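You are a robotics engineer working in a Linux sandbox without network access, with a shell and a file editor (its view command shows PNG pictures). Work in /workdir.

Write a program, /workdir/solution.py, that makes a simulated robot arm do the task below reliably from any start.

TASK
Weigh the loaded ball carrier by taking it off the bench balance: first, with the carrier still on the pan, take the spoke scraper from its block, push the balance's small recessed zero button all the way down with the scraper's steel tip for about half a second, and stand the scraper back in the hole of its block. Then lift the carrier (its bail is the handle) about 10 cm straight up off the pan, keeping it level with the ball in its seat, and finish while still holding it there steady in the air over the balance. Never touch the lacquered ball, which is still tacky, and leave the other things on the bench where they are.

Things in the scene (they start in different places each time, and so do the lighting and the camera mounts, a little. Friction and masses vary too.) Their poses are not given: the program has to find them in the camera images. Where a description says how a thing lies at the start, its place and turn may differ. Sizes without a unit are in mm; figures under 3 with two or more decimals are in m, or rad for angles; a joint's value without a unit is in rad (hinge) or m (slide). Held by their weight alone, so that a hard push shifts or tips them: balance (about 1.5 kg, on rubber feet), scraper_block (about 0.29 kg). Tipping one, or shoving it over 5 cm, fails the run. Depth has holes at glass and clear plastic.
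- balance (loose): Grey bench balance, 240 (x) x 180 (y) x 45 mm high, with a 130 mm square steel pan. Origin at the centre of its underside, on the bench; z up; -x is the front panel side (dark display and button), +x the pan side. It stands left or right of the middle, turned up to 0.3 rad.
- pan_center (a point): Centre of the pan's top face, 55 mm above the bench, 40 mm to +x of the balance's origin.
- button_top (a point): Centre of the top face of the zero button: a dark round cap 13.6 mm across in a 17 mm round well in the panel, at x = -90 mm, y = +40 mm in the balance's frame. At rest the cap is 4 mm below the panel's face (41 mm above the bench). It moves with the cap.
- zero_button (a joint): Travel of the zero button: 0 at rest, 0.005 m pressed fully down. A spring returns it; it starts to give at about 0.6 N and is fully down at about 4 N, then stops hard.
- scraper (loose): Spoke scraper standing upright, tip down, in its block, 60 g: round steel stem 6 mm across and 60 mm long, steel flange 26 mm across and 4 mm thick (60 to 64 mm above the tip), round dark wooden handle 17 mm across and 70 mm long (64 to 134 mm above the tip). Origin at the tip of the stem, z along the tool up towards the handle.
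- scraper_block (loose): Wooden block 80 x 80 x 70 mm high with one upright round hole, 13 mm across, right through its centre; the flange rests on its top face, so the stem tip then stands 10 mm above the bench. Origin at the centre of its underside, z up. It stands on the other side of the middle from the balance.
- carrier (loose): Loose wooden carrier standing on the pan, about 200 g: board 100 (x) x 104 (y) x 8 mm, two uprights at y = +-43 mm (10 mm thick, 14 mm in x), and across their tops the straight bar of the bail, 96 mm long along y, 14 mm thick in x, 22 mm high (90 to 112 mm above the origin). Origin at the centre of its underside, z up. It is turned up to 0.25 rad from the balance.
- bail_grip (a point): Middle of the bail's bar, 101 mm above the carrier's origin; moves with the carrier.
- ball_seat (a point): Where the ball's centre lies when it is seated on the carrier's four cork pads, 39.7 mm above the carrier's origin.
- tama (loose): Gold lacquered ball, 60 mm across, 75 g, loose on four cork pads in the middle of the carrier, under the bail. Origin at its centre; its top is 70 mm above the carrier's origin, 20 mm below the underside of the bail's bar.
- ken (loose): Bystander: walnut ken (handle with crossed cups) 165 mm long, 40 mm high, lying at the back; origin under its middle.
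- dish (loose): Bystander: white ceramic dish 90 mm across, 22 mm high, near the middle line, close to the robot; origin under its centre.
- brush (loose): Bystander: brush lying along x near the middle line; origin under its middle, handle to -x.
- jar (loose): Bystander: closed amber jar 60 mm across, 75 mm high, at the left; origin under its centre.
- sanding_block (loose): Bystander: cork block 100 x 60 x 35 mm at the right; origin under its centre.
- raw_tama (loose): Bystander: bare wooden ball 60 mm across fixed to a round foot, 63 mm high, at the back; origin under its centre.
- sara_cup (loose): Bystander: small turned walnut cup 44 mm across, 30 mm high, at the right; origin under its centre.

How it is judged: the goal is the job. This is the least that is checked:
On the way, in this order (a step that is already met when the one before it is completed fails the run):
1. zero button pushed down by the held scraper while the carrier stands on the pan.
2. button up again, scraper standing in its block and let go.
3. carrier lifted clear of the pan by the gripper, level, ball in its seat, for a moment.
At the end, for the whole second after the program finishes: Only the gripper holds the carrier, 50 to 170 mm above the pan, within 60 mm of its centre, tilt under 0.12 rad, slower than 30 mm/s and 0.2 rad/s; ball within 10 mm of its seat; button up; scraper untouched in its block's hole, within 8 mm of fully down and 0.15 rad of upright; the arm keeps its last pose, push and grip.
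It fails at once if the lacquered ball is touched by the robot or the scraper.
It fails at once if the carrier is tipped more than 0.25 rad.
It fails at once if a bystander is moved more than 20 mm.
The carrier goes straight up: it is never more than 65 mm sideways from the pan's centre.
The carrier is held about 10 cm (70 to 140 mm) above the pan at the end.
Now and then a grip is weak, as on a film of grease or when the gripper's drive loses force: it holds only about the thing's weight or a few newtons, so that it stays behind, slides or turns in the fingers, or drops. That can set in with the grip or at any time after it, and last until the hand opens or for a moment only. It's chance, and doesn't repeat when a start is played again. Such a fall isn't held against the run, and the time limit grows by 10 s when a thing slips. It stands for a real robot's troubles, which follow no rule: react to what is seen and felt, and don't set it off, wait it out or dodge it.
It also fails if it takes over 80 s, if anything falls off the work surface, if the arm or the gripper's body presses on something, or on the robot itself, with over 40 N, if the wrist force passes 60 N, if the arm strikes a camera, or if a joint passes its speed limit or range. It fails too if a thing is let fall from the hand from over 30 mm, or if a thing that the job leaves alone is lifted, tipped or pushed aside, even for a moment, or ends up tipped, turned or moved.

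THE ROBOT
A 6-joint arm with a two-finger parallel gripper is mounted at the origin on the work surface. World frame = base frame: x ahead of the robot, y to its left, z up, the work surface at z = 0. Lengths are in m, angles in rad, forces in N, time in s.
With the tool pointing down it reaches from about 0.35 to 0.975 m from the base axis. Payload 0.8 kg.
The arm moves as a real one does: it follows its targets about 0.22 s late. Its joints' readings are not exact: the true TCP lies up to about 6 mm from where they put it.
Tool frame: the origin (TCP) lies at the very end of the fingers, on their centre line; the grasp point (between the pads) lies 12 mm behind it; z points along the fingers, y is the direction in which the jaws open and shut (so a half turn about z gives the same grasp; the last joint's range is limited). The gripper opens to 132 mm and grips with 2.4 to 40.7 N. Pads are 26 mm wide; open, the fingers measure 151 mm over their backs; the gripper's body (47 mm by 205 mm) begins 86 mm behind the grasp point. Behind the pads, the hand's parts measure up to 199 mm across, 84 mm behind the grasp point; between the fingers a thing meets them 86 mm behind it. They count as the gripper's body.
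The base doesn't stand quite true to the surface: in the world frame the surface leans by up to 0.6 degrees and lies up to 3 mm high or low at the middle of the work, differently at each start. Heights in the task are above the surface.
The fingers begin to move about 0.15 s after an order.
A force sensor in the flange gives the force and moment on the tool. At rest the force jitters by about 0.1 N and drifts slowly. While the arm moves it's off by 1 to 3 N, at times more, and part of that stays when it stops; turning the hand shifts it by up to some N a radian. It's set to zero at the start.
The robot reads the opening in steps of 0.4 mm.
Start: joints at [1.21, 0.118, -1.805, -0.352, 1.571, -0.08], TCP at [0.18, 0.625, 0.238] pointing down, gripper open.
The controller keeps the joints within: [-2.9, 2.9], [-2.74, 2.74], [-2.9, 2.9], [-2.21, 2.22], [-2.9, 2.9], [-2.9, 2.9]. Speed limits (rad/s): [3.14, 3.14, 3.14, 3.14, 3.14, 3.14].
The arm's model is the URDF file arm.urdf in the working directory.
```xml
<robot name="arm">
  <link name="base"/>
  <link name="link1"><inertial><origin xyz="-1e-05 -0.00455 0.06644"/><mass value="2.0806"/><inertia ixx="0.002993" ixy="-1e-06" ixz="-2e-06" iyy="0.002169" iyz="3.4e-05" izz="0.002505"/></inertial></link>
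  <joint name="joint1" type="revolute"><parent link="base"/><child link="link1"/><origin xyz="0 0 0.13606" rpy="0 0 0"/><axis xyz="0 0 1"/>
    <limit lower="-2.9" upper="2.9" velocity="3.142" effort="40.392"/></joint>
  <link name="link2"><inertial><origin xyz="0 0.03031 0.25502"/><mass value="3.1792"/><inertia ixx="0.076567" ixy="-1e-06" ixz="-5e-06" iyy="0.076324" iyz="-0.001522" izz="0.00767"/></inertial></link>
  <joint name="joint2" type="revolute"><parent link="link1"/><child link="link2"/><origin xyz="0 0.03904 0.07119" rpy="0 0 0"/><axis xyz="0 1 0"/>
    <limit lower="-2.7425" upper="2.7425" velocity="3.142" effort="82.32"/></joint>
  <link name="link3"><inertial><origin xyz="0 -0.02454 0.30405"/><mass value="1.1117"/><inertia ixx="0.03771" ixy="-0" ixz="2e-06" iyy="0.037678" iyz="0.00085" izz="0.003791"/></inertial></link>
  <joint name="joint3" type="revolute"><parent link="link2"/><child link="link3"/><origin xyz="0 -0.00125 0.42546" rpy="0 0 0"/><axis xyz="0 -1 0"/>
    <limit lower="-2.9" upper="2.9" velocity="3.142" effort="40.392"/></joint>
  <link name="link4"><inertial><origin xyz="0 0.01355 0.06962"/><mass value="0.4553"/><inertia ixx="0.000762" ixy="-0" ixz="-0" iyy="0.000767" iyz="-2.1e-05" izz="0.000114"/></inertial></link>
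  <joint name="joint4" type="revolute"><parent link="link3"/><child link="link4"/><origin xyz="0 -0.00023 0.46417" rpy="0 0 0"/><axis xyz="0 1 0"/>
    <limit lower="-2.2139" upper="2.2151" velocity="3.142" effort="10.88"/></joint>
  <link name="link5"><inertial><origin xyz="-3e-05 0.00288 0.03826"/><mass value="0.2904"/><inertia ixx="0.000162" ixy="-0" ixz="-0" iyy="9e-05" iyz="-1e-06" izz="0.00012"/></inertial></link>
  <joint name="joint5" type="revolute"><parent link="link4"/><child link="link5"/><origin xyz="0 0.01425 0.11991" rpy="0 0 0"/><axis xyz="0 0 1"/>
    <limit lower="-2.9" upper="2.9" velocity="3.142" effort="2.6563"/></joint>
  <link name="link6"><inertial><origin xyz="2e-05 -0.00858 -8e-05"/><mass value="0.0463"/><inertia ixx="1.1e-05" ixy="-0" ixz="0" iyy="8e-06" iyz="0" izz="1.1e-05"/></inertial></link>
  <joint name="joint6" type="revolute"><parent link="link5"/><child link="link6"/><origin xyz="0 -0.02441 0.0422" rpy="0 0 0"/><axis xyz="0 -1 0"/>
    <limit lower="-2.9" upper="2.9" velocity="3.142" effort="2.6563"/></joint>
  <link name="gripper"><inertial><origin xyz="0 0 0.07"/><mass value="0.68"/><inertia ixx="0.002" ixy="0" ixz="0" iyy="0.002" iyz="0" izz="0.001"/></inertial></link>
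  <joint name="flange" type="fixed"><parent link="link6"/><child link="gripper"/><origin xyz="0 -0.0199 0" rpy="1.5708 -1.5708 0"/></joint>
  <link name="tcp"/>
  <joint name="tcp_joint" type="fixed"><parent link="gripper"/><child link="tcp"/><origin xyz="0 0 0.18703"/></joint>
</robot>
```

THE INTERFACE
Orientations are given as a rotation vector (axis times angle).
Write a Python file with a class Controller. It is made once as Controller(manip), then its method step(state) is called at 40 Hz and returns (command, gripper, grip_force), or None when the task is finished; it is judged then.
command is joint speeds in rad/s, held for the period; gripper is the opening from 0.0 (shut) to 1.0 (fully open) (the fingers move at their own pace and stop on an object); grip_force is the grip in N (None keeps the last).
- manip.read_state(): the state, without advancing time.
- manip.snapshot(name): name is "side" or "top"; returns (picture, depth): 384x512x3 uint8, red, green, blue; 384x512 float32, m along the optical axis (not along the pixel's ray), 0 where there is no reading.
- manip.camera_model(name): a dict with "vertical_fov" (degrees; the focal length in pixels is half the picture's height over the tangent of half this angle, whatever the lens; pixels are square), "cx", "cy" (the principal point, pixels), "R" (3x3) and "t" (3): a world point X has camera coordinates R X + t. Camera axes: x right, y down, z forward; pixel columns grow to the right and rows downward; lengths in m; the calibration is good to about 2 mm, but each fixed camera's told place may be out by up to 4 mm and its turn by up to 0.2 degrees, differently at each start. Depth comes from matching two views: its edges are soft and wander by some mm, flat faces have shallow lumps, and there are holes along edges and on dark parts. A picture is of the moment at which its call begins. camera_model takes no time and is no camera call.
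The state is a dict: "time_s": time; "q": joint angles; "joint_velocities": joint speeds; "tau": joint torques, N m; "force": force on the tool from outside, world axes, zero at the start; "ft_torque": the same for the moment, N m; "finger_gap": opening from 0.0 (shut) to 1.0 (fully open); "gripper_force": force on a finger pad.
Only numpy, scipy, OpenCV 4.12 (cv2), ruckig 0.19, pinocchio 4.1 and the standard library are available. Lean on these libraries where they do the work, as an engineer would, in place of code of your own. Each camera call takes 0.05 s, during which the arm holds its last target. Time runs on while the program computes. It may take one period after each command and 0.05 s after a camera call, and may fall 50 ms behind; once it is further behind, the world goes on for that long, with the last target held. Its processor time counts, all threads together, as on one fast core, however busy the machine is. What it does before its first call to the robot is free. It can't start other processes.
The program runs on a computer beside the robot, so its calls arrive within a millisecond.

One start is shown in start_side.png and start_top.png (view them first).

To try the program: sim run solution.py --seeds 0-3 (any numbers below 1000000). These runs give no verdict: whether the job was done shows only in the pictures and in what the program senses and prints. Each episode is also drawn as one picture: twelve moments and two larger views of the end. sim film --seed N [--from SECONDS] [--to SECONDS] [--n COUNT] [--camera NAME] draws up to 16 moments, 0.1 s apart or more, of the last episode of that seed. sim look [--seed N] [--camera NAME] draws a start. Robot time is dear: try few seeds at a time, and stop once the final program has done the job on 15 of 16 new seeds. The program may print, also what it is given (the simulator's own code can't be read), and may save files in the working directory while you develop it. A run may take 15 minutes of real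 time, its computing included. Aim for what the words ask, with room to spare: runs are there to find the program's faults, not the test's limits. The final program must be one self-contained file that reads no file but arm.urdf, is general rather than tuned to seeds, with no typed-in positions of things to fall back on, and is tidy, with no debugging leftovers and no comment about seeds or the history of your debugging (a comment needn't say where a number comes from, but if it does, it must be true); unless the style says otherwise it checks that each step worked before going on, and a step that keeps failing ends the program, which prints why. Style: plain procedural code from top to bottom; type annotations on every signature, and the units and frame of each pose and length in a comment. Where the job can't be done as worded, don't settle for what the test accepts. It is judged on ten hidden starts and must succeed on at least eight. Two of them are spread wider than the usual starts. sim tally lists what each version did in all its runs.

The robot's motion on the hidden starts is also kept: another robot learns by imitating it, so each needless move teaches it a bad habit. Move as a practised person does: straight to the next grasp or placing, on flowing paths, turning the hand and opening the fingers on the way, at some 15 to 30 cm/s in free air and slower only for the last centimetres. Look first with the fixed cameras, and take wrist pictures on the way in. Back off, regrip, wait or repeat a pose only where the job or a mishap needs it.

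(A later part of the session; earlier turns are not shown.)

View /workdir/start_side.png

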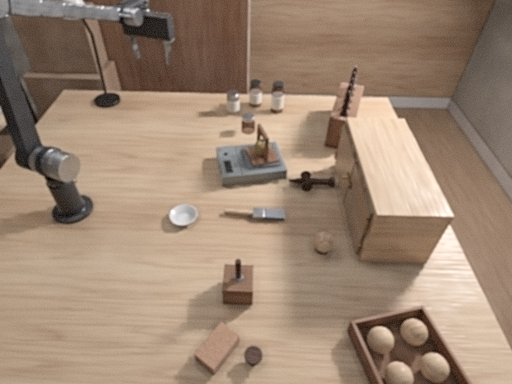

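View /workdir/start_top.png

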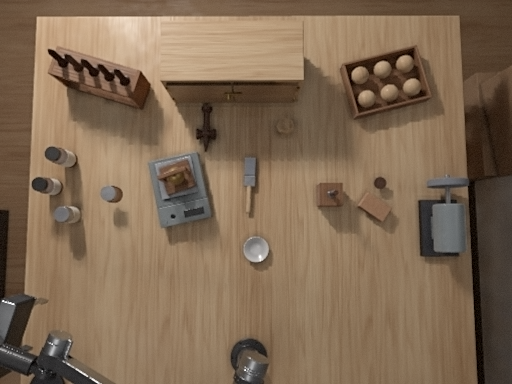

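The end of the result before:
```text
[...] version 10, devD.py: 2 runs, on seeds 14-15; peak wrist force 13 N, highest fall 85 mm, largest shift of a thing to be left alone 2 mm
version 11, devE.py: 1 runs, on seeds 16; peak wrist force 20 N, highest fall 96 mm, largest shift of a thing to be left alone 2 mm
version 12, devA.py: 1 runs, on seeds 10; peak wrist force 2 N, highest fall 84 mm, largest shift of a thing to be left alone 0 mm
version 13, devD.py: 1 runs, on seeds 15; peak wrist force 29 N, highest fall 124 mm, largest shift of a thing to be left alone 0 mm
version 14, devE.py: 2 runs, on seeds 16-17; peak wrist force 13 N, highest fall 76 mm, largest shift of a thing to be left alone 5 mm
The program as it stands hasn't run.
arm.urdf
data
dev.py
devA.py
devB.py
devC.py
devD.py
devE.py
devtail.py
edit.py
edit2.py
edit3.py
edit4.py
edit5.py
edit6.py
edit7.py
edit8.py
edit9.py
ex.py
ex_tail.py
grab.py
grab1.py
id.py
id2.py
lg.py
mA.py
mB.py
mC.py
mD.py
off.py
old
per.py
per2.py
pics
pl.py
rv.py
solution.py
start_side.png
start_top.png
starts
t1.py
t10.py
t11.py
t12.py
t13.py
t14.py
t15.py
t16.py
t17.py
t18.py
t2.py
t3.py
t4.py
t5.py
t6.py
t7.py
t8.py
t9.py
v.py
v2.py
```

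```bash
cd /workdir && sed -n 355,375p solution.py; sed -n 641,960p solution.py
```

```bash
cd /workdir && sed -n 961,1300p solution.py; cat devtail.py; cat t18.py | head -60
```

```text


def find_box(heights: Array, name: str, size: tuple, core: tuple, yaws: Array) -> Array:
    """Rough x, y, yaw of a box of `size` with a raised square `core` (x, half width, height)."""
    reach = int((np.hypot(*size[:2]) / 2 + 0.025) / MAP_CELL)
    x, y = np.mgrid[-reach:reach + 1, -reach:reach + 1] * MAP_CELL
    capped = np.minimum(heights, np.float32(core[2]))
    matches = []
    for yaw in yaws:
        along, across = x * np.cos(yaw) + y * np.sin(yaw), y * np.cos(yaw) - x * np.sin(yaw)
        outside = np.maximum(np.abs(along) - size[0] / 2, np.abs(across) - size[1] / 2)
        shape = size[2] * np.clip(0.5 - outside / 0.012, 0, 1)
        shape[np.maximum(np.abs(along - core[0]), np.abs(across)) < core[1]] = core[2]
        mask = (outside < 0.018).astype(np.float32)
        errors = cv2.matchTemplate(capped, shape.astype(np.float32), cv2.TM_SQDIFF, mask=mask) / mask.sum()
        cell = np.array(np.unravel_index(errors.argmin(), errors.shape))
        matches.append((errors.min(), *(MAP_CORNER + (cell + reach) * MAP_CELL), yaw))
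    error, *pose = min(matches)
    if error > (0.45 * size[2]) ** 2:
        raise Failure(f"the {name} is not to be seen on the bench")
    return np.array(pose)


def slack(hold: Hold) -> float:
    """How far the scraper can slide up in the fingers before its flange meets their tips."""
    return -hold.tip @ hold.axis - FLANGE_TOP


def changed_hold(hold: Hold, change: Array) -> Hold:
    """`hold` after (a slide down its axis, a shift along tool x, a swing about the jaws' axis)."""
    slide, sideways, swing = change
    swung = pin.exp3(swing * Y_AXIS)
    pivot = hold.tip - (hold.tip @ hold.axis) * hold.axis
    return Hold(pivot + swung @ (hold.tip - pivot - slide * hold.axis) + sideways * X_AXIS, swung @ hold.axis)


def measure_hold(rig: Rig, scene: Scene, hold: Hold, shot: Shot) -> Array:
    """How the scraper has changed from `hold` in a side picture; see `changed_hold`.

    Shift and swing show only when the jaws travel along the camera's line of sight.
    """
    position, rotation = tool_pose(shot.joints)
    position += rig.shift
    fingers = [box(position, rotation, [(-0.013, y * 0.008, -0.10), (0.013, y * 0.030, 0.0)]) for y in (-1, 1)]

    def placed(change: Array) -> tuple[Array, Array]:
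        changed = changed_hold(hold, np.r_[change, 0.0, 0.0][:3])
        return position + rotation @ changed.tip, rotation @ changed.axis

    def visible(solid: Array) -> Array:
        near = pixels_on(scene.side, solid)
        return near[np.all([inset(scene.side, finger, near) < 0 for finger in fingers], axis=0)]

    def misfit(change: Array) -> Array:
        return misfit_on_background(scene.side, shot.picture, scraper_solids(*placed(change)), pixels)

    tip, axis = placed(np.zeros(3))
    if abs(rotation[0, 1]) > 0.7:
        pixels = visible(rod(tip, 0.034, slack(hold) - 0.072, slack(hold) + 0.130, axis))
        change = best_of(misfit, np.arange(0.0, 0.068, 0.004)[:, None] - slack(hold))
    else:
        pixels = visible(np.vstack([rod(tip, 0.130, -0.02, 0.02, axis), rod(tip, 0.030, 0.080, 0.080, axis)]))
        change = best_of(misfit, [(0.0, 0.0, swing) for swing in np.linspace(-0.8, 0.8, 33)])
    tip, axis = placed(change)
    pixels = visible(rod(tip, 0.034, -0.006, 0.130, axis))
    return np.r_[refine(misfit, change, np.array([0.002, 0.002, 0.03])[:len(change)]), 0.0, 0.0][:3]


def review_hold(rig: Rig, scene: Scene, hold: Hold, shot: Shot) -> float:
    """Correct `hold` by a side picture; returns how far the scraper has slid down in the fingers."""
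    require_scraper(rig)
    change = measure_hold(rig, scene, hold, shot)
    change[0] = max(change[0], -slack(hold)) if abs(change[0]) > 0.005 else 0.0
    changed = changed_hold(hold, change)
    hold.tip, hold.axis = changed.tip, changed.axis
    return change[0]


# ---------------------------------------------------------------- moving


def finger_gap(rig: Rig) -> float:
    return rig.state["finger_gap"] * FULL_OPENING


def require_scraper(rig: Rig) -> None:
    if finger_gap(rig) < HANDLE_WIDTH / 2:
        raise Dropped


def grips_firmly(rig: Rig) -> bool:
    return rig.state["gripper_force"] > 0.7 * GRIP_FORCE


def upward_force(rig: Rig, samples: int = 3) -> float:
    return float(np.mean(list(rig.lifts)[-samples:]))


def wait(seconds: float) -> Steps:
    for _ in range(round(seconds / PERIOD)):
        yield


def settle(rig: Rig, tolerance: float = 0.003) -> Steps:
    """Let the lagging arm come within `tolerance` of its target."""
    for _ in range(round(0.8 / PERIOD)):
        if np.linalg.norm(tool_pose(rig.state["q"])[0] - rig.position) < tolerance:
            return
        yield


def ease(share: float) -> float:
    share = min(max(share, 0.0), 1.0)
    return share * share * (3 - 2 * share)


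def stroke(length: float, speed: float) -> Array:
    """Distance covered after each period of a jerk-limited move from rest to rest."""
    request, trajectory = ruckig.InputParameter(1), ruckig.Trajectory(1)
    request.target_position = [length]
    request.max_velocity, request.max_jerk = [speed], [JERK]
    request.max_acceleration = [SWING_ACCELERATION if length > 0.14 else ACCELERATION]
    ruckig.Ruckig(1).calculate(request, trajectory)
    times = np.arange(1, np.ceil(trajectory.duration / PERIOD) + 2) * PERIOD
    return np.array([trajectory.at_time(min(time, trajectory.duration))[0][0] for time in times])


def move(rig: Rig, legs: list[Leg], rotation: Array | None = None) -> Steps:
    """Take the TCP along straight legs.

    Each leg sets in when the one before has `blend` m left, which rounds the corner.
    The hand turns to `rotation` during the leg that goes furthest sideways.
    """
    first_rotation = rig.rotation
    twist = np.zeros(3) if rotation is None else pin.log3(rotation @ first_rotation.T)
    corners = [rig.position] + [goal - rig.shift for goal, _, _ in legs]
    spans = np.diff(corners, axis=0)
    lengths = np.maximum(np.linalg.norm(spans, axis=1), 1e-6)
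    turning = int(np.hypot(*spans[:, :2].T).argmax())
    schedule, start = [], 0
    for index, (_, speed, blend) in enumerate(legs):
        if index == turning and twist.any():
            speed = min(speed, lengths[index] / max(np.linalg.norm(twist) / TURN_SPEED, 1e-3))
        covered = stroke(lengths[index], speed)
        schedule.append((start + np.arange(len(covered)), covered / lengths[index]))
        start += int(np.searchsorted(covered, lengths[index] - blend - 1e-9))
    for tick in range(1, max(ticks[-1] for ticks, _ in schedule) + 1):
        shares = np.array([np.interp(tick, ticks, done, left=0.0) for ticks, done in schedule])
        rig.position = corners[0] + shares @ spans
        rig.rotation = pin.exp3(twist * ease(np.interp(tick, schedule[turning][0][[0, -1]], (0, 1)))) @ first_rotation
        yield


def lower(rig: Rig, goal: Array, slow: tuple[float, float, float], stop_force: float) -> Steps:
    """Descend to `goal` (TCP, scene frame), drawing level with it early; True if something resists.

    `slow` is (upper z, lower z, speed) of the stretch in which a contact is expected.
    """
    start, end = rig.position.copy(), goal - rig.shift
    upper, bottom = slow[0] - rig.shift[2], slow[1] - rig.shift[2]
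    speed, time = 0.0, 0.0
    while rig.position[2] > end[2]:
        if upward_force(rig) > stop_force:
            return True
        z = rig.position[2]
        from_slow = max(z - upper, bottom - z, 0.0)
        speed = min(
            speed + ACCELERATION * PERIOD, NEAR_SPEED,
            np.sqrt(slow[2] ** 2 + ACCELERATION * from_slow), np.sqrt(0.005 ** 2 + ACCELERATION * (z - end[2])),
        )
        time += PERIOD
        level = start[:2] + (end - start)[:2] * ease(time / 0.35)
        rig.position = np.r_[level, max(z - speed * PERIOD, end[2])]
        yield
    return False


def follow(joints: Array, position: Array, rotation: Array) -> Array | None:
    """The joint angles after a straight move to a tool pose (arm frame); None if it passes a limit."""
    start, first_rotation = tool_pose(joints)
    twist = pin.log3(rotation @ first_rotation.T)
    for share in np.linspace(0.125, 1.0, 8):
        joints = solve_joints(joints, start + share * (position - start), pin.exp3(share * twist) @ first_rotation)
        if (np.abs(joints) > JOINT_RANGE).any() or abs(np.sin(joints[4])) < 0.3:
            return None
    return joints


def hand_is_clear(scene: Scene, joints: Array, shift: Array) -> bool:
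    """Whether the gripper's body and the wrist stay above the things on the bench."""
    position, rotation = tool_pose(joints)
    face = np.array([(x, y, -0.096) for x in (-0.03, 0.0, 0.03) for y in np.linspace(-0.11, 0.11, 12)])
    body = position + np.vstack([face, face - 0.045 * UP, face - 0.09 * UP]) @ rotation.T
    wrist = np.linspace(DATA.oMi[4].translation, DATA.oMi[6].translation, 6)
    points = np.vstack([body, *(rod(point, 0.09, -0.045, -0.045) for point in wrist)]) + shift
    above = points[:, 2] - points[:, :2] @ scene.bench[:2] - scene.bench[2]
    return bool((above > height_at(ndimage.maximum_filter(scene.heights, 5), points) + 0.005).all())


def grasp_rotation(rig: Rig, goal: Array, rotation: Array) -> Array:
    """`rotation` or its half turn about the fingers: the nearer one that the last joint can reach."""
    options = [rotation, rotation @ turn(np.pi)]
    options.sort(key=lambda option: np.linalg.norm(pin.log3(option @ rig.rotation.T)))
    reachable = (option for option in options if follow(rig.joints, goal - rig.shift, option) is not None)
    return next(reachable, options[0])


def close_on(rig: Rig, width: float) -> Steps:
    """Shut the fingers; True if they hold something of this width firmly."""
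    rig.opening = 0.0
    firm = 0
    for _ in range(round(1.0 / PERIOD)):
        yield
        firm = firm + 1 if grips_firmly(rig) else 0
        if firm >= 4:
            rig.holding = True
            return abs(finger_gap(rig) - width) < 0.004
    return False


def let_go(rig: Rig) -> Steps:
    rig.opening, rig.grip_force, rig.holding = WORK_OPENING, GRIP_FORCE, False
    for _ in range(round(1.0 / PERIOD)):
        yield
        if finger_gap(rig) > WORK_OPENING - 0.012:
            return
    raise Failure("the fingers do not open")


def straight_up(rig: Rig, z: float) -> Array:
    """The point at height `z` over the wanted TCP, scene frame."""
    return np.r_[(rig.position + rig.shift)[:2], z]


def lift_off(rig: Rig, z: float, speed: float, blend: float = 0.0) -> list[Leg]:
    """Legs that raise what is held straight up to TCP height `z` (scene frame) after a descent."""
    here = rig.position + rig.shift
    leaning = here + LIFT_LEAN * np.r_[here[:2] / np.hypot(*here[:2]), 0.0]
    return [(leaning, speed, 0.9 * LIFT_LEAN), (np.r_[leaning[:2], z], speed, blend)]


def tcp_for_tip(rig: Rig, hold: Hold, tip: Array) -> Array:
    """Where the TCP must be for the held scraper's tip to be at `tip`, scene frame."""
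    return tip - rig.rotation @ hold.tip


def tip_height(rig: Rig, scene: Scene, hold: Hold) -> float:
    """Height of the held scraper's tip above the bench, by the joint readings."""
    position, rotation = tool_pose(rig.state["q"])
    tip = position + rig.shift + rotation @ hold.tip
    return tip[2] - on_bench(scene.bench, tip, 0.0)[2]


def way_round_carrier(scene: Scene, start: Array, end: Array) -> list[Leg]:
    """A leg past the balance's front if the straight way (scene frame) comes near the bail."""
    line = (np.linspace(start, end, 60)[:, :2] - scene.carrier[:2]) @ turn(scene.carrier[2])[:2, :2]
    if np.hypot(line[:, 0], np.maximum(np.abs(line[:, 1]) - 0.05, 0.0)).min() > 0.075:
        return []
    towards_block = np.sign(scene.hole[1] - scene.balance[1])
    corner = scene.balance[:2] + turn(scene.balance[2])[:2, :2] @ (-0.075, 0.085 * towards_block)
    return [(np.r_[corner, (start[2] + end[2]) / 2], TRAVEL_SPEED, 0.085)]


# ---------------------------------------------------------------- the scraper


def grip_scraper(rig: Rig, scene: Scene, grip: float) -> Steps:
    """Centre the hand on the standing scraper and shut it `grip` m above the tip; a Hold or None."""
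    yield from settle(rig)
    locate_hand(rig, scene, take_shot(rig, scene.top), take_shot(rig, scene.side))
    scene.block_shift = rig.shift
    tip = on_bench(scene.bench, scene.hole, STANDING_TIP_HEIGHT)
    yield from move(rig, [(tip + grip * UP, NEAR_SPEED, 0.0)])
    yield from wait(0.1)
    if not (yield from close_on(rig, HANDLE_WIDTH)):
        return None
    return hold_of(rig, tip, UP)


def hold_of(rig: Rig, tip: Array, axis: Array) -> Hold:
    """The Hold just taken on a scraper that lay at `tip` along `axis`, scene frame."""
    position, rotation = tool_pose(rig.state["q"])
    centred = np.array([1.0, 0.0, 1.0])
    along = rotation.T @ axis * centred
    return Hold(rotation.T @ (tip - position - rig.shift) * centred, along / np.linalg.norm(along))


def take_scraper(rig: Rig, scene: Scene) -> Steps:
    """Draw the scraper out of its block; returns its Hold."""
    rig.opening = WORK_OPENING
    grip = SCRAPER_GRIP
    for _ in range(TRIES):
        look = on_bench(scene.bench, scene.hole, STANDING_TIP_HEIGHT + SCRAPER_GRIP + 0.030)
        above = on_bench(scene.bench, scene.hole, CRUISE_HEIGHT)
        rotation = grasp_rotation(rig, look, pointing_down(0.0))
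        legs = [(look, NEAR_SPEED, 0.0)]
        if np.linalg.norm((look - rig.position - rig.shift)[:2]) > 0.02:
            legs.insert(0, (above, TRAVEL_SPEED, 0.035))
        yield from move(rig, legs, rotation)
        hold = yield from grip_scraper(rig, scene, grip)
        if hold is None:
            print("no firm grip on the scraper: gripping again")
            grip += 0.007 if finger_gap(rig) > HANDLE_WIDTH + 0.004 else 0.0  # the fingers met the flange
            yield from let_go(rig)
            continue
        drawn = tcp_for_tip(rig, hold, on_bench(scene.bench, scene.hole, HOLE_LOOK_HEIGHT))
        yield from move(rig, lift_off(rig, drawn[2], TRAVEL_SPEED))
        slide = review_hold(rig, scene, hold, take_shot(rig, scene.side))
        if slide < 0.010 and grips_firmly(rig):
            return hold
        print("the scraper is slipping: setting it back for a new grip")
        yield from stand_scraper(rig, scene, hold)
        require_standing(rig, scene)
    raise Failure("the scraper cannot be gripped firmly")


def push_down(rig: Rig, scene: Scene, hold: Hold, place: Array) -> Steps:
    """Press with the tip at `place` (x, y, scene frame); True if the button went fully down under it."""
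    free = upward_force(rig, 8)
    panel = tcp_for_tip(rig, hold, on_bench(scene.bench, place, PANEL_HEIGHT))
    deepest = panel - (0.024 + slack(hold)) * UP
    first_touch = tip_height(rig, scene, hold)
    for _ in lower(rig, deepest, (panel[2] + 0.003, deepest[2], 0.016), free + 4.0):
        if upward_force(rig) < free + 1.8:
            first_touch = tip_height(rig, scene, hold)
        yield
    held = 0.0
    for _ in range(round(2.0 / PERIOD)):
        require_scraper(rig)
        force = upward_force(rig) - free
        held += PERIOD if force > PRESS_FORCE - 1.5 else 0.0
        if held > PRESS_TIME:
            stop = tip_height(rig, scene, hold)
            gave_like_spring = 0.0014 < first_touch - stop < 0.0065 and stop < PANEL_HEIGHT
            surely_in_well = stop + slack(hold) < (PANEL_HEIGHT + BUTTON_DOWN_HEIGHT) / 2
            return gave_like_spring or surely_in_well
        rig.position = rig.position - UP * np.clip(0.002 * (PRESS_FORCE - force), -0.01, 0.01) * PERIOD
        yield
    return False
```

```text
def sight_empty_hole(rig: Rig, scene: Scene, hold: Hold, top_shot: Shot) -> None:
    """Correct the hole's y, and with it where the stem stood when it was gripped, by the empty hole."""
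    require_scraper(rig)
    hole = find_spot(scene.top, top_shot.picture, on_bench(scene.bench, scene.hole, BLOCK_HEIGHT), 0.013, 0.012)
    if hole is not None:
        hold.tip = hold.tip + rig.rotation.T @ Y_AXIS * (hole[1] - scene.hole[1])
        scene.hole[1] = hole[1]


def press_button(rig: Rig, scene: Scene, hold: Hold) -> Steps:
    """Carry the scraper to the balance and push the zero button down; ends with the tip on it."""
    above = tcp_for_tip(rig, hold, on_bench(scene.bench, scene.button, BUTTON_LOOK_HEIGHT))
    yield from move(rig, way_round_carrier(scene, rig.position + rig.shift, above) + [(above, TRAVEL_SPEED, 0.0)])
    for attempt, nudge in enumerate(NUDGES):
        yield from settle(rig)
        top_shot, side_shot = take_shot(rig, scene.top), take_shot(rig, scene.side)
        locate_hand(rig, scene, top_shot, side_shot)
        scene.balance_shift = rig.shift
        if attempt == 0:
            sight_empty_hole(rig, scene, hold, top_shot)
        review_hold(rig, scene, hold, side_shot)
        if (yield from push_down(rig, scene, hold, scene.button + nudge)):
            return
        print("the button did not go down: aiming again")
        above = tcp_for_tip(rig, hold, on_bench(scene.bench, scene.button, PANEL_HEIGHT + 0.030))
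        yield from move(rig, lift_off(rig, above[2], NEAR_SPEED))
    raise Failure("the zero button cannot be pushed down")


def carry_to_block(rig: Rig, scene: Scene, hold: Hold) -> Steps:
    """From the button, bring the scraper back over its hole."""
    above = tcp_for_tip(rig, hold, on_bench(scene.bench, scene.hole, HOLE_LOOK_HEIGHT))
    rig.shift = scene.block_shift
    legs = lift_off(rig, above[2], TRAVEL_SPEED, 0.035)
    yield from move(rig, legs + way_round_carrier(scene, legs[-1][0], above) + [(above, TRAVEL_SPEED, 0.0)])


def straighten(rig: Rig, scene: Scene, hold: Hold) -> Steps:
    """Above the block, look at the held scraper and turn the hand until it is upright; the last Shot."""
    for _ in range(TRIES):
        yield from settle(rig)
        shot = take_shot(rig, scene.side)
        review_hold(rig, scene, hold, shot)
        axis = rig.rotation @ hold.axis
        if axis[2] > np.cos(0.05):
            return shot
        rotation = pin.Quaternion.FromTwoVectors(axis, UP).matrix() @ rig.rotation
        if rotation[2, 2] > 0.0:
            break
        above = on_bench(scene.bench, scene.hole, HOLE_LOOK_HEIGHT) - rotation @ hold.tip
        yield from move(rig, [(above, NEAR_SPEED, 0.0)], rotation)
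    raise Failure("the scraper cannot be brought upright")


def insert_stem(rig: Rig, scene: Scene, hold: Hold, place: Array) -> Steps:
    """Lower the stem at `place` (x, y, scene frame); True if it went down the hole."""
    entry = tcp_for_tip(rig, hold, on_bench(scene.bench, place, BLOCK_HEIGHT))
    seated = entry - (BLOCK_HEIGHT - STANDING_TIP_HEIGHT - 0.002) * UP
    stop_force = upward_force(rig, 8) + 3.5
    blocked = yield from lower(rig, seated, (entry[2] + 0.004, entry[2] - 0.012, 0.028), stop_force)
    if blocked:
        yield from wait(0.35)
        if upward_force(rig) < stop_force - 1.5:  # it only grazed the rim
            z = rig.position[2] + rig.shift[2]
            blocked = yield from lower(rig, seated, (z, z - 0.015, 0.028), stop_force)
    return not blocked or BLOCK_HEIGHT - tip_height(rig, scene, hold) > max(0.040, slack(hold) + 0.006)


def stand_scraper(rig: Rig, scene: Scene, hold: Hold) -> Steps:
    """From above the block, put the stem down the hole and let go."""
    for nudge in NUDGES:
        shot = yield from straighten(rig, scene, hold)
        rim = on_bench(scene.bench, scene.hole, BLOCK_HEIGHT)
        hole = find_spot(scene.side, shot.picture, rim, 0.013, 0.009)
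        moved = 0.0 if hole is None else hole[0] - scene.hole[0]
        scene.hole[0] += moved / 2 if abs(moved) < 0.004 else moved  # shading shifts each sighting a little
        if (yield from insert_stem(rig, scene, hold, scene.hole + nudge)):
            yield from wait(0.15)
            yield from let_go(rig)
            return
        print("the stem missed the hole: aiming again")
        above = tcp_for_tip(rig, hold, rim + 0.035 * UP)
        yield from move(rig, lift_off(rig, above[2], NEAR_SPEED))
    raise Failure("the scraper's stem does not go into the hole")


def sight_standing_scraper(rig: Rig, scene: Scene) -> bool:
    """Whether the scraper stands in its block; if so, its place there is noted."""
    place, contrast = find_standing_scraper(scene.side, take_shot(rig, scene.side).picture, scene.bench, scene.hole)
    if contrast < 0.45 * scene.handle_contrast or abs(place[0] - scene.hole[0]) > 0.010:
        return False
    scene.hole = place
    return True


def require_standing(rig: Rig, scene: Scene) -> None:
    if not sight_standing_scraper(rig, scene):
        raise Dropped


def step_aside(rig: Rig, scene: Scene, place: Array) -> Steps:
    """Raise the empty hand and take it to `place` (x, y, scene frame), out of the top camera's way."""
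    aside = on_bench(scene.bench, place, TURNING_HEIGHT)
    legs = [(straight_up(rig, aside[2]), TRAVEL_SPEED, 0.05), (aside, TRAVEL_SPEED, 0.0)]
    yield from move(rig, legs, grasp_rotation(rig, aside, pointing_down(0.0)))
    yield from settle(rig, 0.01)


def plan_rescue(rig: Rig, scene: Scene, tip: Array, axis: Array) -> tuple[Array, Array, Array]:
    """Grip point (scene frame) and tool orientations for picking the lying scraper up and standing it.

    The hand leans towards the handle's end for the grip, so that it leans the other way
    by the rest of a right angle once the scraper is upright.
    """
    jaws = np.cross(UP, axis) / np.linalg.norm(np.cross(UP, axis))
    upright = pin.Quaternion.FromTwoVectors(axis, UP).matrix()
    plans = []
    for lean in (0.7, 0.45, 0.25):
        fingers = np.cos(lean) * np.cross(jaws, axis) - np.sin(lean) * axis
        grip = tip + FALLEN_GRIP * axis + (PAD_WIDTH / 2 * np.sin(lean) + FINGERTIP_CLEARANCE - 0.0115) * UP
        high = on_bench(scene.bench, grip, TURNING_HEIGHT)
        over_block = on_bench(scene.bench, scene.hole, TURNING_HEIGHT)
        seated = on_bench(scene.bench, scene.hole, STANDING_TIP_HEIGHT + FALLEN_GRIP)
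        for sign in (1, -1):
            pick = np.column_stack([np.cross(sign * jaws, fingers), sign * jaws, fingers])
            back = -upright @ fingers
            for bearing, penalty in ((0.0, 0.0), (np.pi, 1.0), (np.pi / 2, 4.0)):  # best seen from the side first
                stand = turn(bearing - np.arctan2(back[1], back[0])) @ upright @ pick
                joints, travel = rig.joints, 0.0
                for goal, rotation in ((high, pick), (grip, pick), (high, pick), (over_block, stand), (seated, stand)):
                    reached = follow(joints, goal - rig.shift, rotation)
                    if reached is None or not hand_is_clear(scene, reached, rig.shift):
                        break
                    joints, travel = reached, travel + np.abs(reached - joints).max()
                else:
                    plans.append((travel + penalty, grip, pick, stand))
        if plans:
            return min(plans, key=lambda plan: plan[0])[1:]
    raise Failure("the fallen scraper lies where the hand cannot take it")


def stand_fallen_scraper(rig: Rig, scene: Scene, tip: Array, axis: Array) -> Steps:
    """Pick up the scraper lying at `tip` along `axis` (scene frame) and stand it in its block."""
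    rig.shift = scene.block_shift
    grip, pick, stand = plan_rescue(rig, scene, tip, axis)
    high = on_bench(scene.bench, grip, TURNING_HEIGHT)
    rig.opening = 0.040
    yield from move(rig, [(high, TRAVEL_SPEED, 0.0), (grip + 0.04 * UP, TRAVEL_SPEED, 0.0)], pick)
    yield from settle(rig)
    below = grip - 0.012 * UP
    if (yield from lower(rig, below, (grip[2] + 0.010, below[2], 0.016), upward_force(rig, 8) + 3.0)):
        rig.shift = np.r_[rig.shift[:2], grip[2] - FINGERTIP_CLEARANCE - tool_pose(rig.state["q"])[0][2]]
        yield from move(rig, [(grip, NEAR_SPEED, 0.0)])
    yield from wait(0.4)
    if not (yield from close_on(rig, HANDLE_WIDTH)):
        raise Dropped
    hold = hold_of(rig, tip, axis)
    rig.shift = scene.block_shift
    above = on_bench(scene.bench, scene.hole, HOLE_LOOK_HEIGHT) - stand @ hold.tip
    legs = [(high, TRAVEL_SPEED, 0.02), (np.r_[above[:2], high[2]], TRAVEL_SPEED, 0.0), (above, NEAR_SPEED, 0.0)]
    yield from move(rig, legs, stand)
    yield from stand_scraper(rig, scene, hold)
    withdrawn = rig.position + rig.shift - 0.04 * rig.rotation[:, 2]
    clear = on_bench(scene.bench, scene.hole, CRUISE_HEIGHT + 0.02)
    legs = [(withdrawn, NEAR_SPEED, 0.02), (np.r_[withdrawn[:2], clear[2]], TRAVEL_SPEED, 0.02)]
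    yield from move(rig, legs)
    yield from move(rig, [(clear, TRAVEL_SPEED, 0.0)], grasp_rotation(rig, clear, pointing_down(0.0)))
    require_standing(rig, scene)


def rescue_scraper(rig: Rig, scene: Scene) -> Steps:
    """After a drop, see to it that the scraper stands in its block again."""
    yield from let_go(rig)
    here = rig.position + rig.shift
    if np.linalg.norm(here[:2] - scene.hole) < 0.04 and sight_standing_scraper(rig, scene):
        return
    yield from step_aside(rig, scene, np.array([0.28, np.copysign(0.42, here[1])]))
    if sight_standing_scraper(rig, scene):
        return
    tip, axis = find_fallen_scraper(scene, take_shot(rig, scene.top))
    for _ in range(TRIES):
        before = tip
        tip, axis = find_fallen_scraper(scene, take_shot(rig, scene.top))
        if np.linalg.norm(tip - before) < 0.003:
            break
        yield from wait(0.7)  # still rolling
    yield from stand_fallen_scraper(rig, scene, tip, axis)


def zero_balance(rig: Rig, scene: Scene) -> Steps:
    """Press the zero button with the scraper and stand the scraper back in its block."""
    pressed = dropped = False
    for _ in range(TRIES):
        try:
            if dropped:
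                yield from rescue_scraper(rig, scene)
            if not pressed:
                hold = yield from take_scraper(rig, scene)
                yield from press_button(rig, scene, hold)
                pressed = True
                yield from carry_to_block(rig, scene, hold)
                yield from stand_scraper(rig, scene, hold)
                require_standing(rig, scene)
            return
        except Dropped:
            print("the scraper is out of the fingers: looking for it")
            dropped = True
    raise Failure("the scraper keeps slipping out of the fingers")


# ---------------------------------------------------------------- the carrier


def grip_bail(rig: Rig, scene: Scene, carrier: Array) -> Steps:
    """Bring the open hand down round the bail of the carrier at (x, y, yaw), scene frame."""
    rig.shift = scene.balance_shift
    grip = on_bench(scene.bench, carrier, PAN_HEIGHT + BAIL_GRIP)
    above = on_bench(scene.bench, carrier, CRUISE_HEIGHT)
    legs = [(above, TRAVEL_SPEED, 0.022), (grip, NEAR_SPEED, 0.0)]
    if rig.position[2] + rig.shift[2] < above[2] - 0.01:
        legs.insert(0, (straight_up(rig, above[2]), TRAVEL_SPEED, 0.040))
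    yield from move(rig, legs, grasp_rotation(rig, grip, pointing_down(carrier[2])))
    yield from wait(0.15)


def raise_carrier(rig: Rig, scene: Scene, carrier: Array) -> Steps:
    """Lift the gripped carrier; True if it then hangs firmly where it should."""
    start = tool_pose(rig.state["q"])[0]
    for _ in move(rig, lift_off(rig, rig.position[2] + rig.shift[2] + CARRIER_LIFT, 0.10)):
        yield
        if not grips_firmly(rig) or finger_gap(rig) < BAIL_WIDTH / 2:
            return False
    yield from settle(rig, 0.002)
    shot = take_shot(rig, scene.side)
    origin = on_bench(scene.bench, carrier, PAN_HEIGHT) + tool_pose(shot.joints)[0] - start
    likeness, sunk = match_carrier(scene, shot.picture, origin, carrier[2])
    yield
    if not grips_firmly(rig) or finger_gap(rig) < BAIL_WIDTH / 2 or sunk > 0.005:
        return False
    if likeness < 0.6:
        raise Failure("the lifted carrier does not look as it did with the ball in its seat")
    return True


def lift_carrier(rig: Rig, scene: Scene) -> Steps:
    """Lift the carrier off the pan by its bail and hold it there."""
    carrier = scene.carrier  # x, y, yaw, scene frame
    yield from grip_bail(rig, scene, carrier)
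    for _ in range(TRIES):
        grip = on_bench(scene.bench, carrier, PAN_HEIGHT + BAIL_GRIP)
        if (yield from close_on(rig, BAIL_WIDTH)) and (yield from raise_carrier(rig, scene, carrier)):
            return
        print("no firm grip on the bail: gripping again")
        for _ in lower(rig, grip, (grip[2] + 0.015, grip[2], 0.04), upward_force(rig, 8) + 7.0):
            if finger_gap(rig) < BAIL_WIDTH / 2:
                break
            yield
        yield from wait(0.2)
        stayed_in_hand = finger_gap(rig) > BAIL_WIDTH / 2
        yield from let_go(rig)
        if stayed_in_hand:
            yield from move(rig, [(grip, NEAR_SPEED, 0.0)])
            yield from settle(rig, 0.002)
            continue
        yield from step_aside(rig, scene, carrier[:2] + (0.0, np.copysign(0.20, scene.hole[1] - carrier[1])))
        carrier = find_carrier(scene.top, take_shot(rig, scene.top).picture, scene.bench, scene.balance)
        yield from grip_bail(rig, scene, carrier)
    raise Failure("the carrier cannot be held firmly")


# ---------------------------------------------------------------- the job


def job(rig: Rig) -> Steps:
    scene = survey(rig.manip)
    yield from zero_balance(rig, scene)
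    yield from lift_carrier(rig, scene)
    print("balance zeroed, carrier held above the pan")


class Controller:
    """Runs `job` one period at a time and turns its wanted tool pose into joint speeds."""

    def __init__(self, manip: Any) -> None:
        cv2.setNumThreads(1)
        self.rig = Rig(manip, {}, START_JOINTS.copy(), *tool_pose(START_JOINTS))
        self.steps = job(self.rig)

    def step(self, state: dict) -> tuple[Array, float, float] | None:
        rig = self.rig
        rig.state = state
        rig.lifts.append(state["force"][2])
        if rig.holding and not grips_firmly(rig):
            rig.grip_force = HARD_GRIP_FORCE
        try:
            next(self.steps)
        except StopIteration:
            return None
        except Failure as failure:
            print(f"giving up: {failure}")
            return None
        speeds = (solve_joints(rig.joints, rig.position, rig.rotation) - rig.joints) / PERIOD
        speeds /= max(1.0, np.abs(speeds).max() / JOINT_SPEED)
        rig.joints = rig.joints + speeds * PERIOD
        return speeds, rig.opening / FULL_OPENING, rig.grip_force

# ---- development recorder
import pickle, time as _t, functools
np.set_printoptions(suppress=True, precision=1, linewidth=200)
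REC={'log':[],'shots':[],'calls':[]}
NOW=[0.]
class Spy:
    def __init__(s,m): s.m=m
    def read_state(s): return s.m.read_state()
    def camera_model(s,n): REC[n]=s.m.camera_model(n); return REC[n]
    def snapshot(s,n):
        st=s.m.read_state(); r=s.m.snapshot(n); REC['shots'].append((n,st,r[0],r[1])); return r
def _trace(name,show):
    f=globals()[name]
    def g(*a,**k):
        t=_t.process_time(); r=f(*a,**k); t=_t.process_time()-t
        print('%5.1f %s %s (%d ms)'%(NOW[0],name,show(a,r),t*1000)); return r
    globals()[name]=g
_trace('survey',lambda a,r:('bal',r.balance*1000,'car',r.carrier*1000,'hole',r.hole*1000))
_trace('locate_hand',lambda a,r:a[0].shift*1000)
_trace('measure_hold',lambda a,r:(REC['calls'].append((len(REC['shots'])-1,a[0].shift.copy(),a[2].tip.copy(),a[2].axis.copy())),r*1000,a[2].tip*1000)[1:])
_trace('find_spot',lambda a,r:(a[0].name,None if r is None else (r-a[2])[:2]*1000))
_trace('find_standing_scraper',lambda a,r:((r[0]-a[3][:2])*1000,round(float(r[1]),2)))
_trace('match_carrier',lambda a,r:r)
_trace('find_fallen_scraper',lambda a,r:(r[0]*1000,r[1]*100))
_trace('plan_rescue',lambda a,r:(r[0]*1000,r[1][:,2]*100,r[2][:,2]*100))
_pd=push_down
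def push_down(rig,scene,hold,place):
    r=yield from _pd(rig,scene,hold,place); print('%5.1f push'%NOW[0],r,'tip %.1f'%(tip_height(rig,scene,hold)*1000)); return r
_C=Controller
class Controller(_C):
    def __init__(s,m): super().__init__(Spy(m))
    def step(s,st):
        NOW[0]=st['time_s']; r=super().step(st)
        if 'MEDDLE' in globals() and r is not None: r=MEDDLE(s,st,r)
        REC['log'].append(dict(st,pos=s.rig.position.copy(),cmd=r,shift=s.rig.shift.copy()))
        if r is None:
            W=[l['time_s'] for l in REC['log'] if l['cmd'] and l['cmd'][1]==0 and .095<l['finger_gap']<.13 and l['gripper_force']<15]; W=[(round(l['time_s'],2),round(l['gripper_force'],1),l['cmd'][2]) for l in REC['log'] if l['time_s'] in W and l['cmd'][2]>30]; print('weak',len(W),W[::max(1,len(W)//6)]); fn='data/r_%d.pkl'%(_t.time_ns()//1000%10**11); pickle.dump(REC,open(fn,'wb')); print(fn)
        return r
from rv import *
from solution import *
class M2:
    def __init__(s,d): s.d=d
    def camera_model(s,n): return s.d[n+'_m']
    def snapshot(s,n): return s.d[n][0]
res=[]
for f in sorted(glob.glob('starts/s*')):
    sc=survey(M2(pickle.load(open(f,'rb'))))
    H=sc.heights.copy(); c=((sc.hole-MAP_CORNER)/MAP_CELL).astype(int); H[c[0]-16:c[0]+17,c[1]-16:c[1]+17]=0
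    try: p=find_box(H,"block",(0.08,0.08,BLOCK_HEIGHT),(0.0,0.008,0.1),np.arange(8)*np.pi/16)
    except Failure: p=None
    res.append((f[8:-4],(sc.hole*1000).round().tolist(),None if p is None else (p[:2]*1000).round().tolist()))
print(res)
# clearance of the carried tip from the carrier, over a wide range of layouts
rng=np.random.default_rng(0); worst=[]
for _ in range(600):
    s=rng.choice([-1,1]); bal=np.array([rng.uniform(.38,.68),s*rng.uniform(.1,.4),rng.uniform(-.45,.45)]); R2=turn(bal[2])[:2,:2]
    sc.bench=np.zeros(3); sc.balance=bal; sc.button=bal[:2]+R2@(-.09,.04); sc.carrier=np.r_[bal[:2]+R2@(.04,0)+rng.uniform(-.012,.012,2),bal[2]+rng.uniform(-.3,.3)]
    sc.hole=np.array([rng.uniform(.38,.72),-s*rng.uniform(.08,.4)]); Q=pointing_down(0); hold=Hold(np.array([0,0,.074]),-UP)
    rig=Rig(None,{},None,on_bench(sc.bench,sc.hole,.189),Q); above=on_bench(sc.bench,sc.button,.174); legs=way_round_carrier(sc,rig.position,above)
    P=[rig.position.copy() for _ in move(rig,legs+[(above,.3,0)])]
    rig.position=on_bench(sc.bench,sc.button,.106); P+=[rig.position.copy() for _ in carry_to_block(rig,sc,hold)]
    l=(np.array(P)[:,:2]-sc.carrier[:2])@turn(sc.carrier[2])[:2,:2]
    worst.append((np.hypot(l[:,0],np.maximum(abs(l[:,1])-.048,0)).min(),np.hypot(*l.T).min(),len(legs)))
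w=np.array(worst); print('bar',np.sort(w[:,0])[:6]*1e3,'ball',w[:,1].min(),'detours',w[:,2].mean())
```

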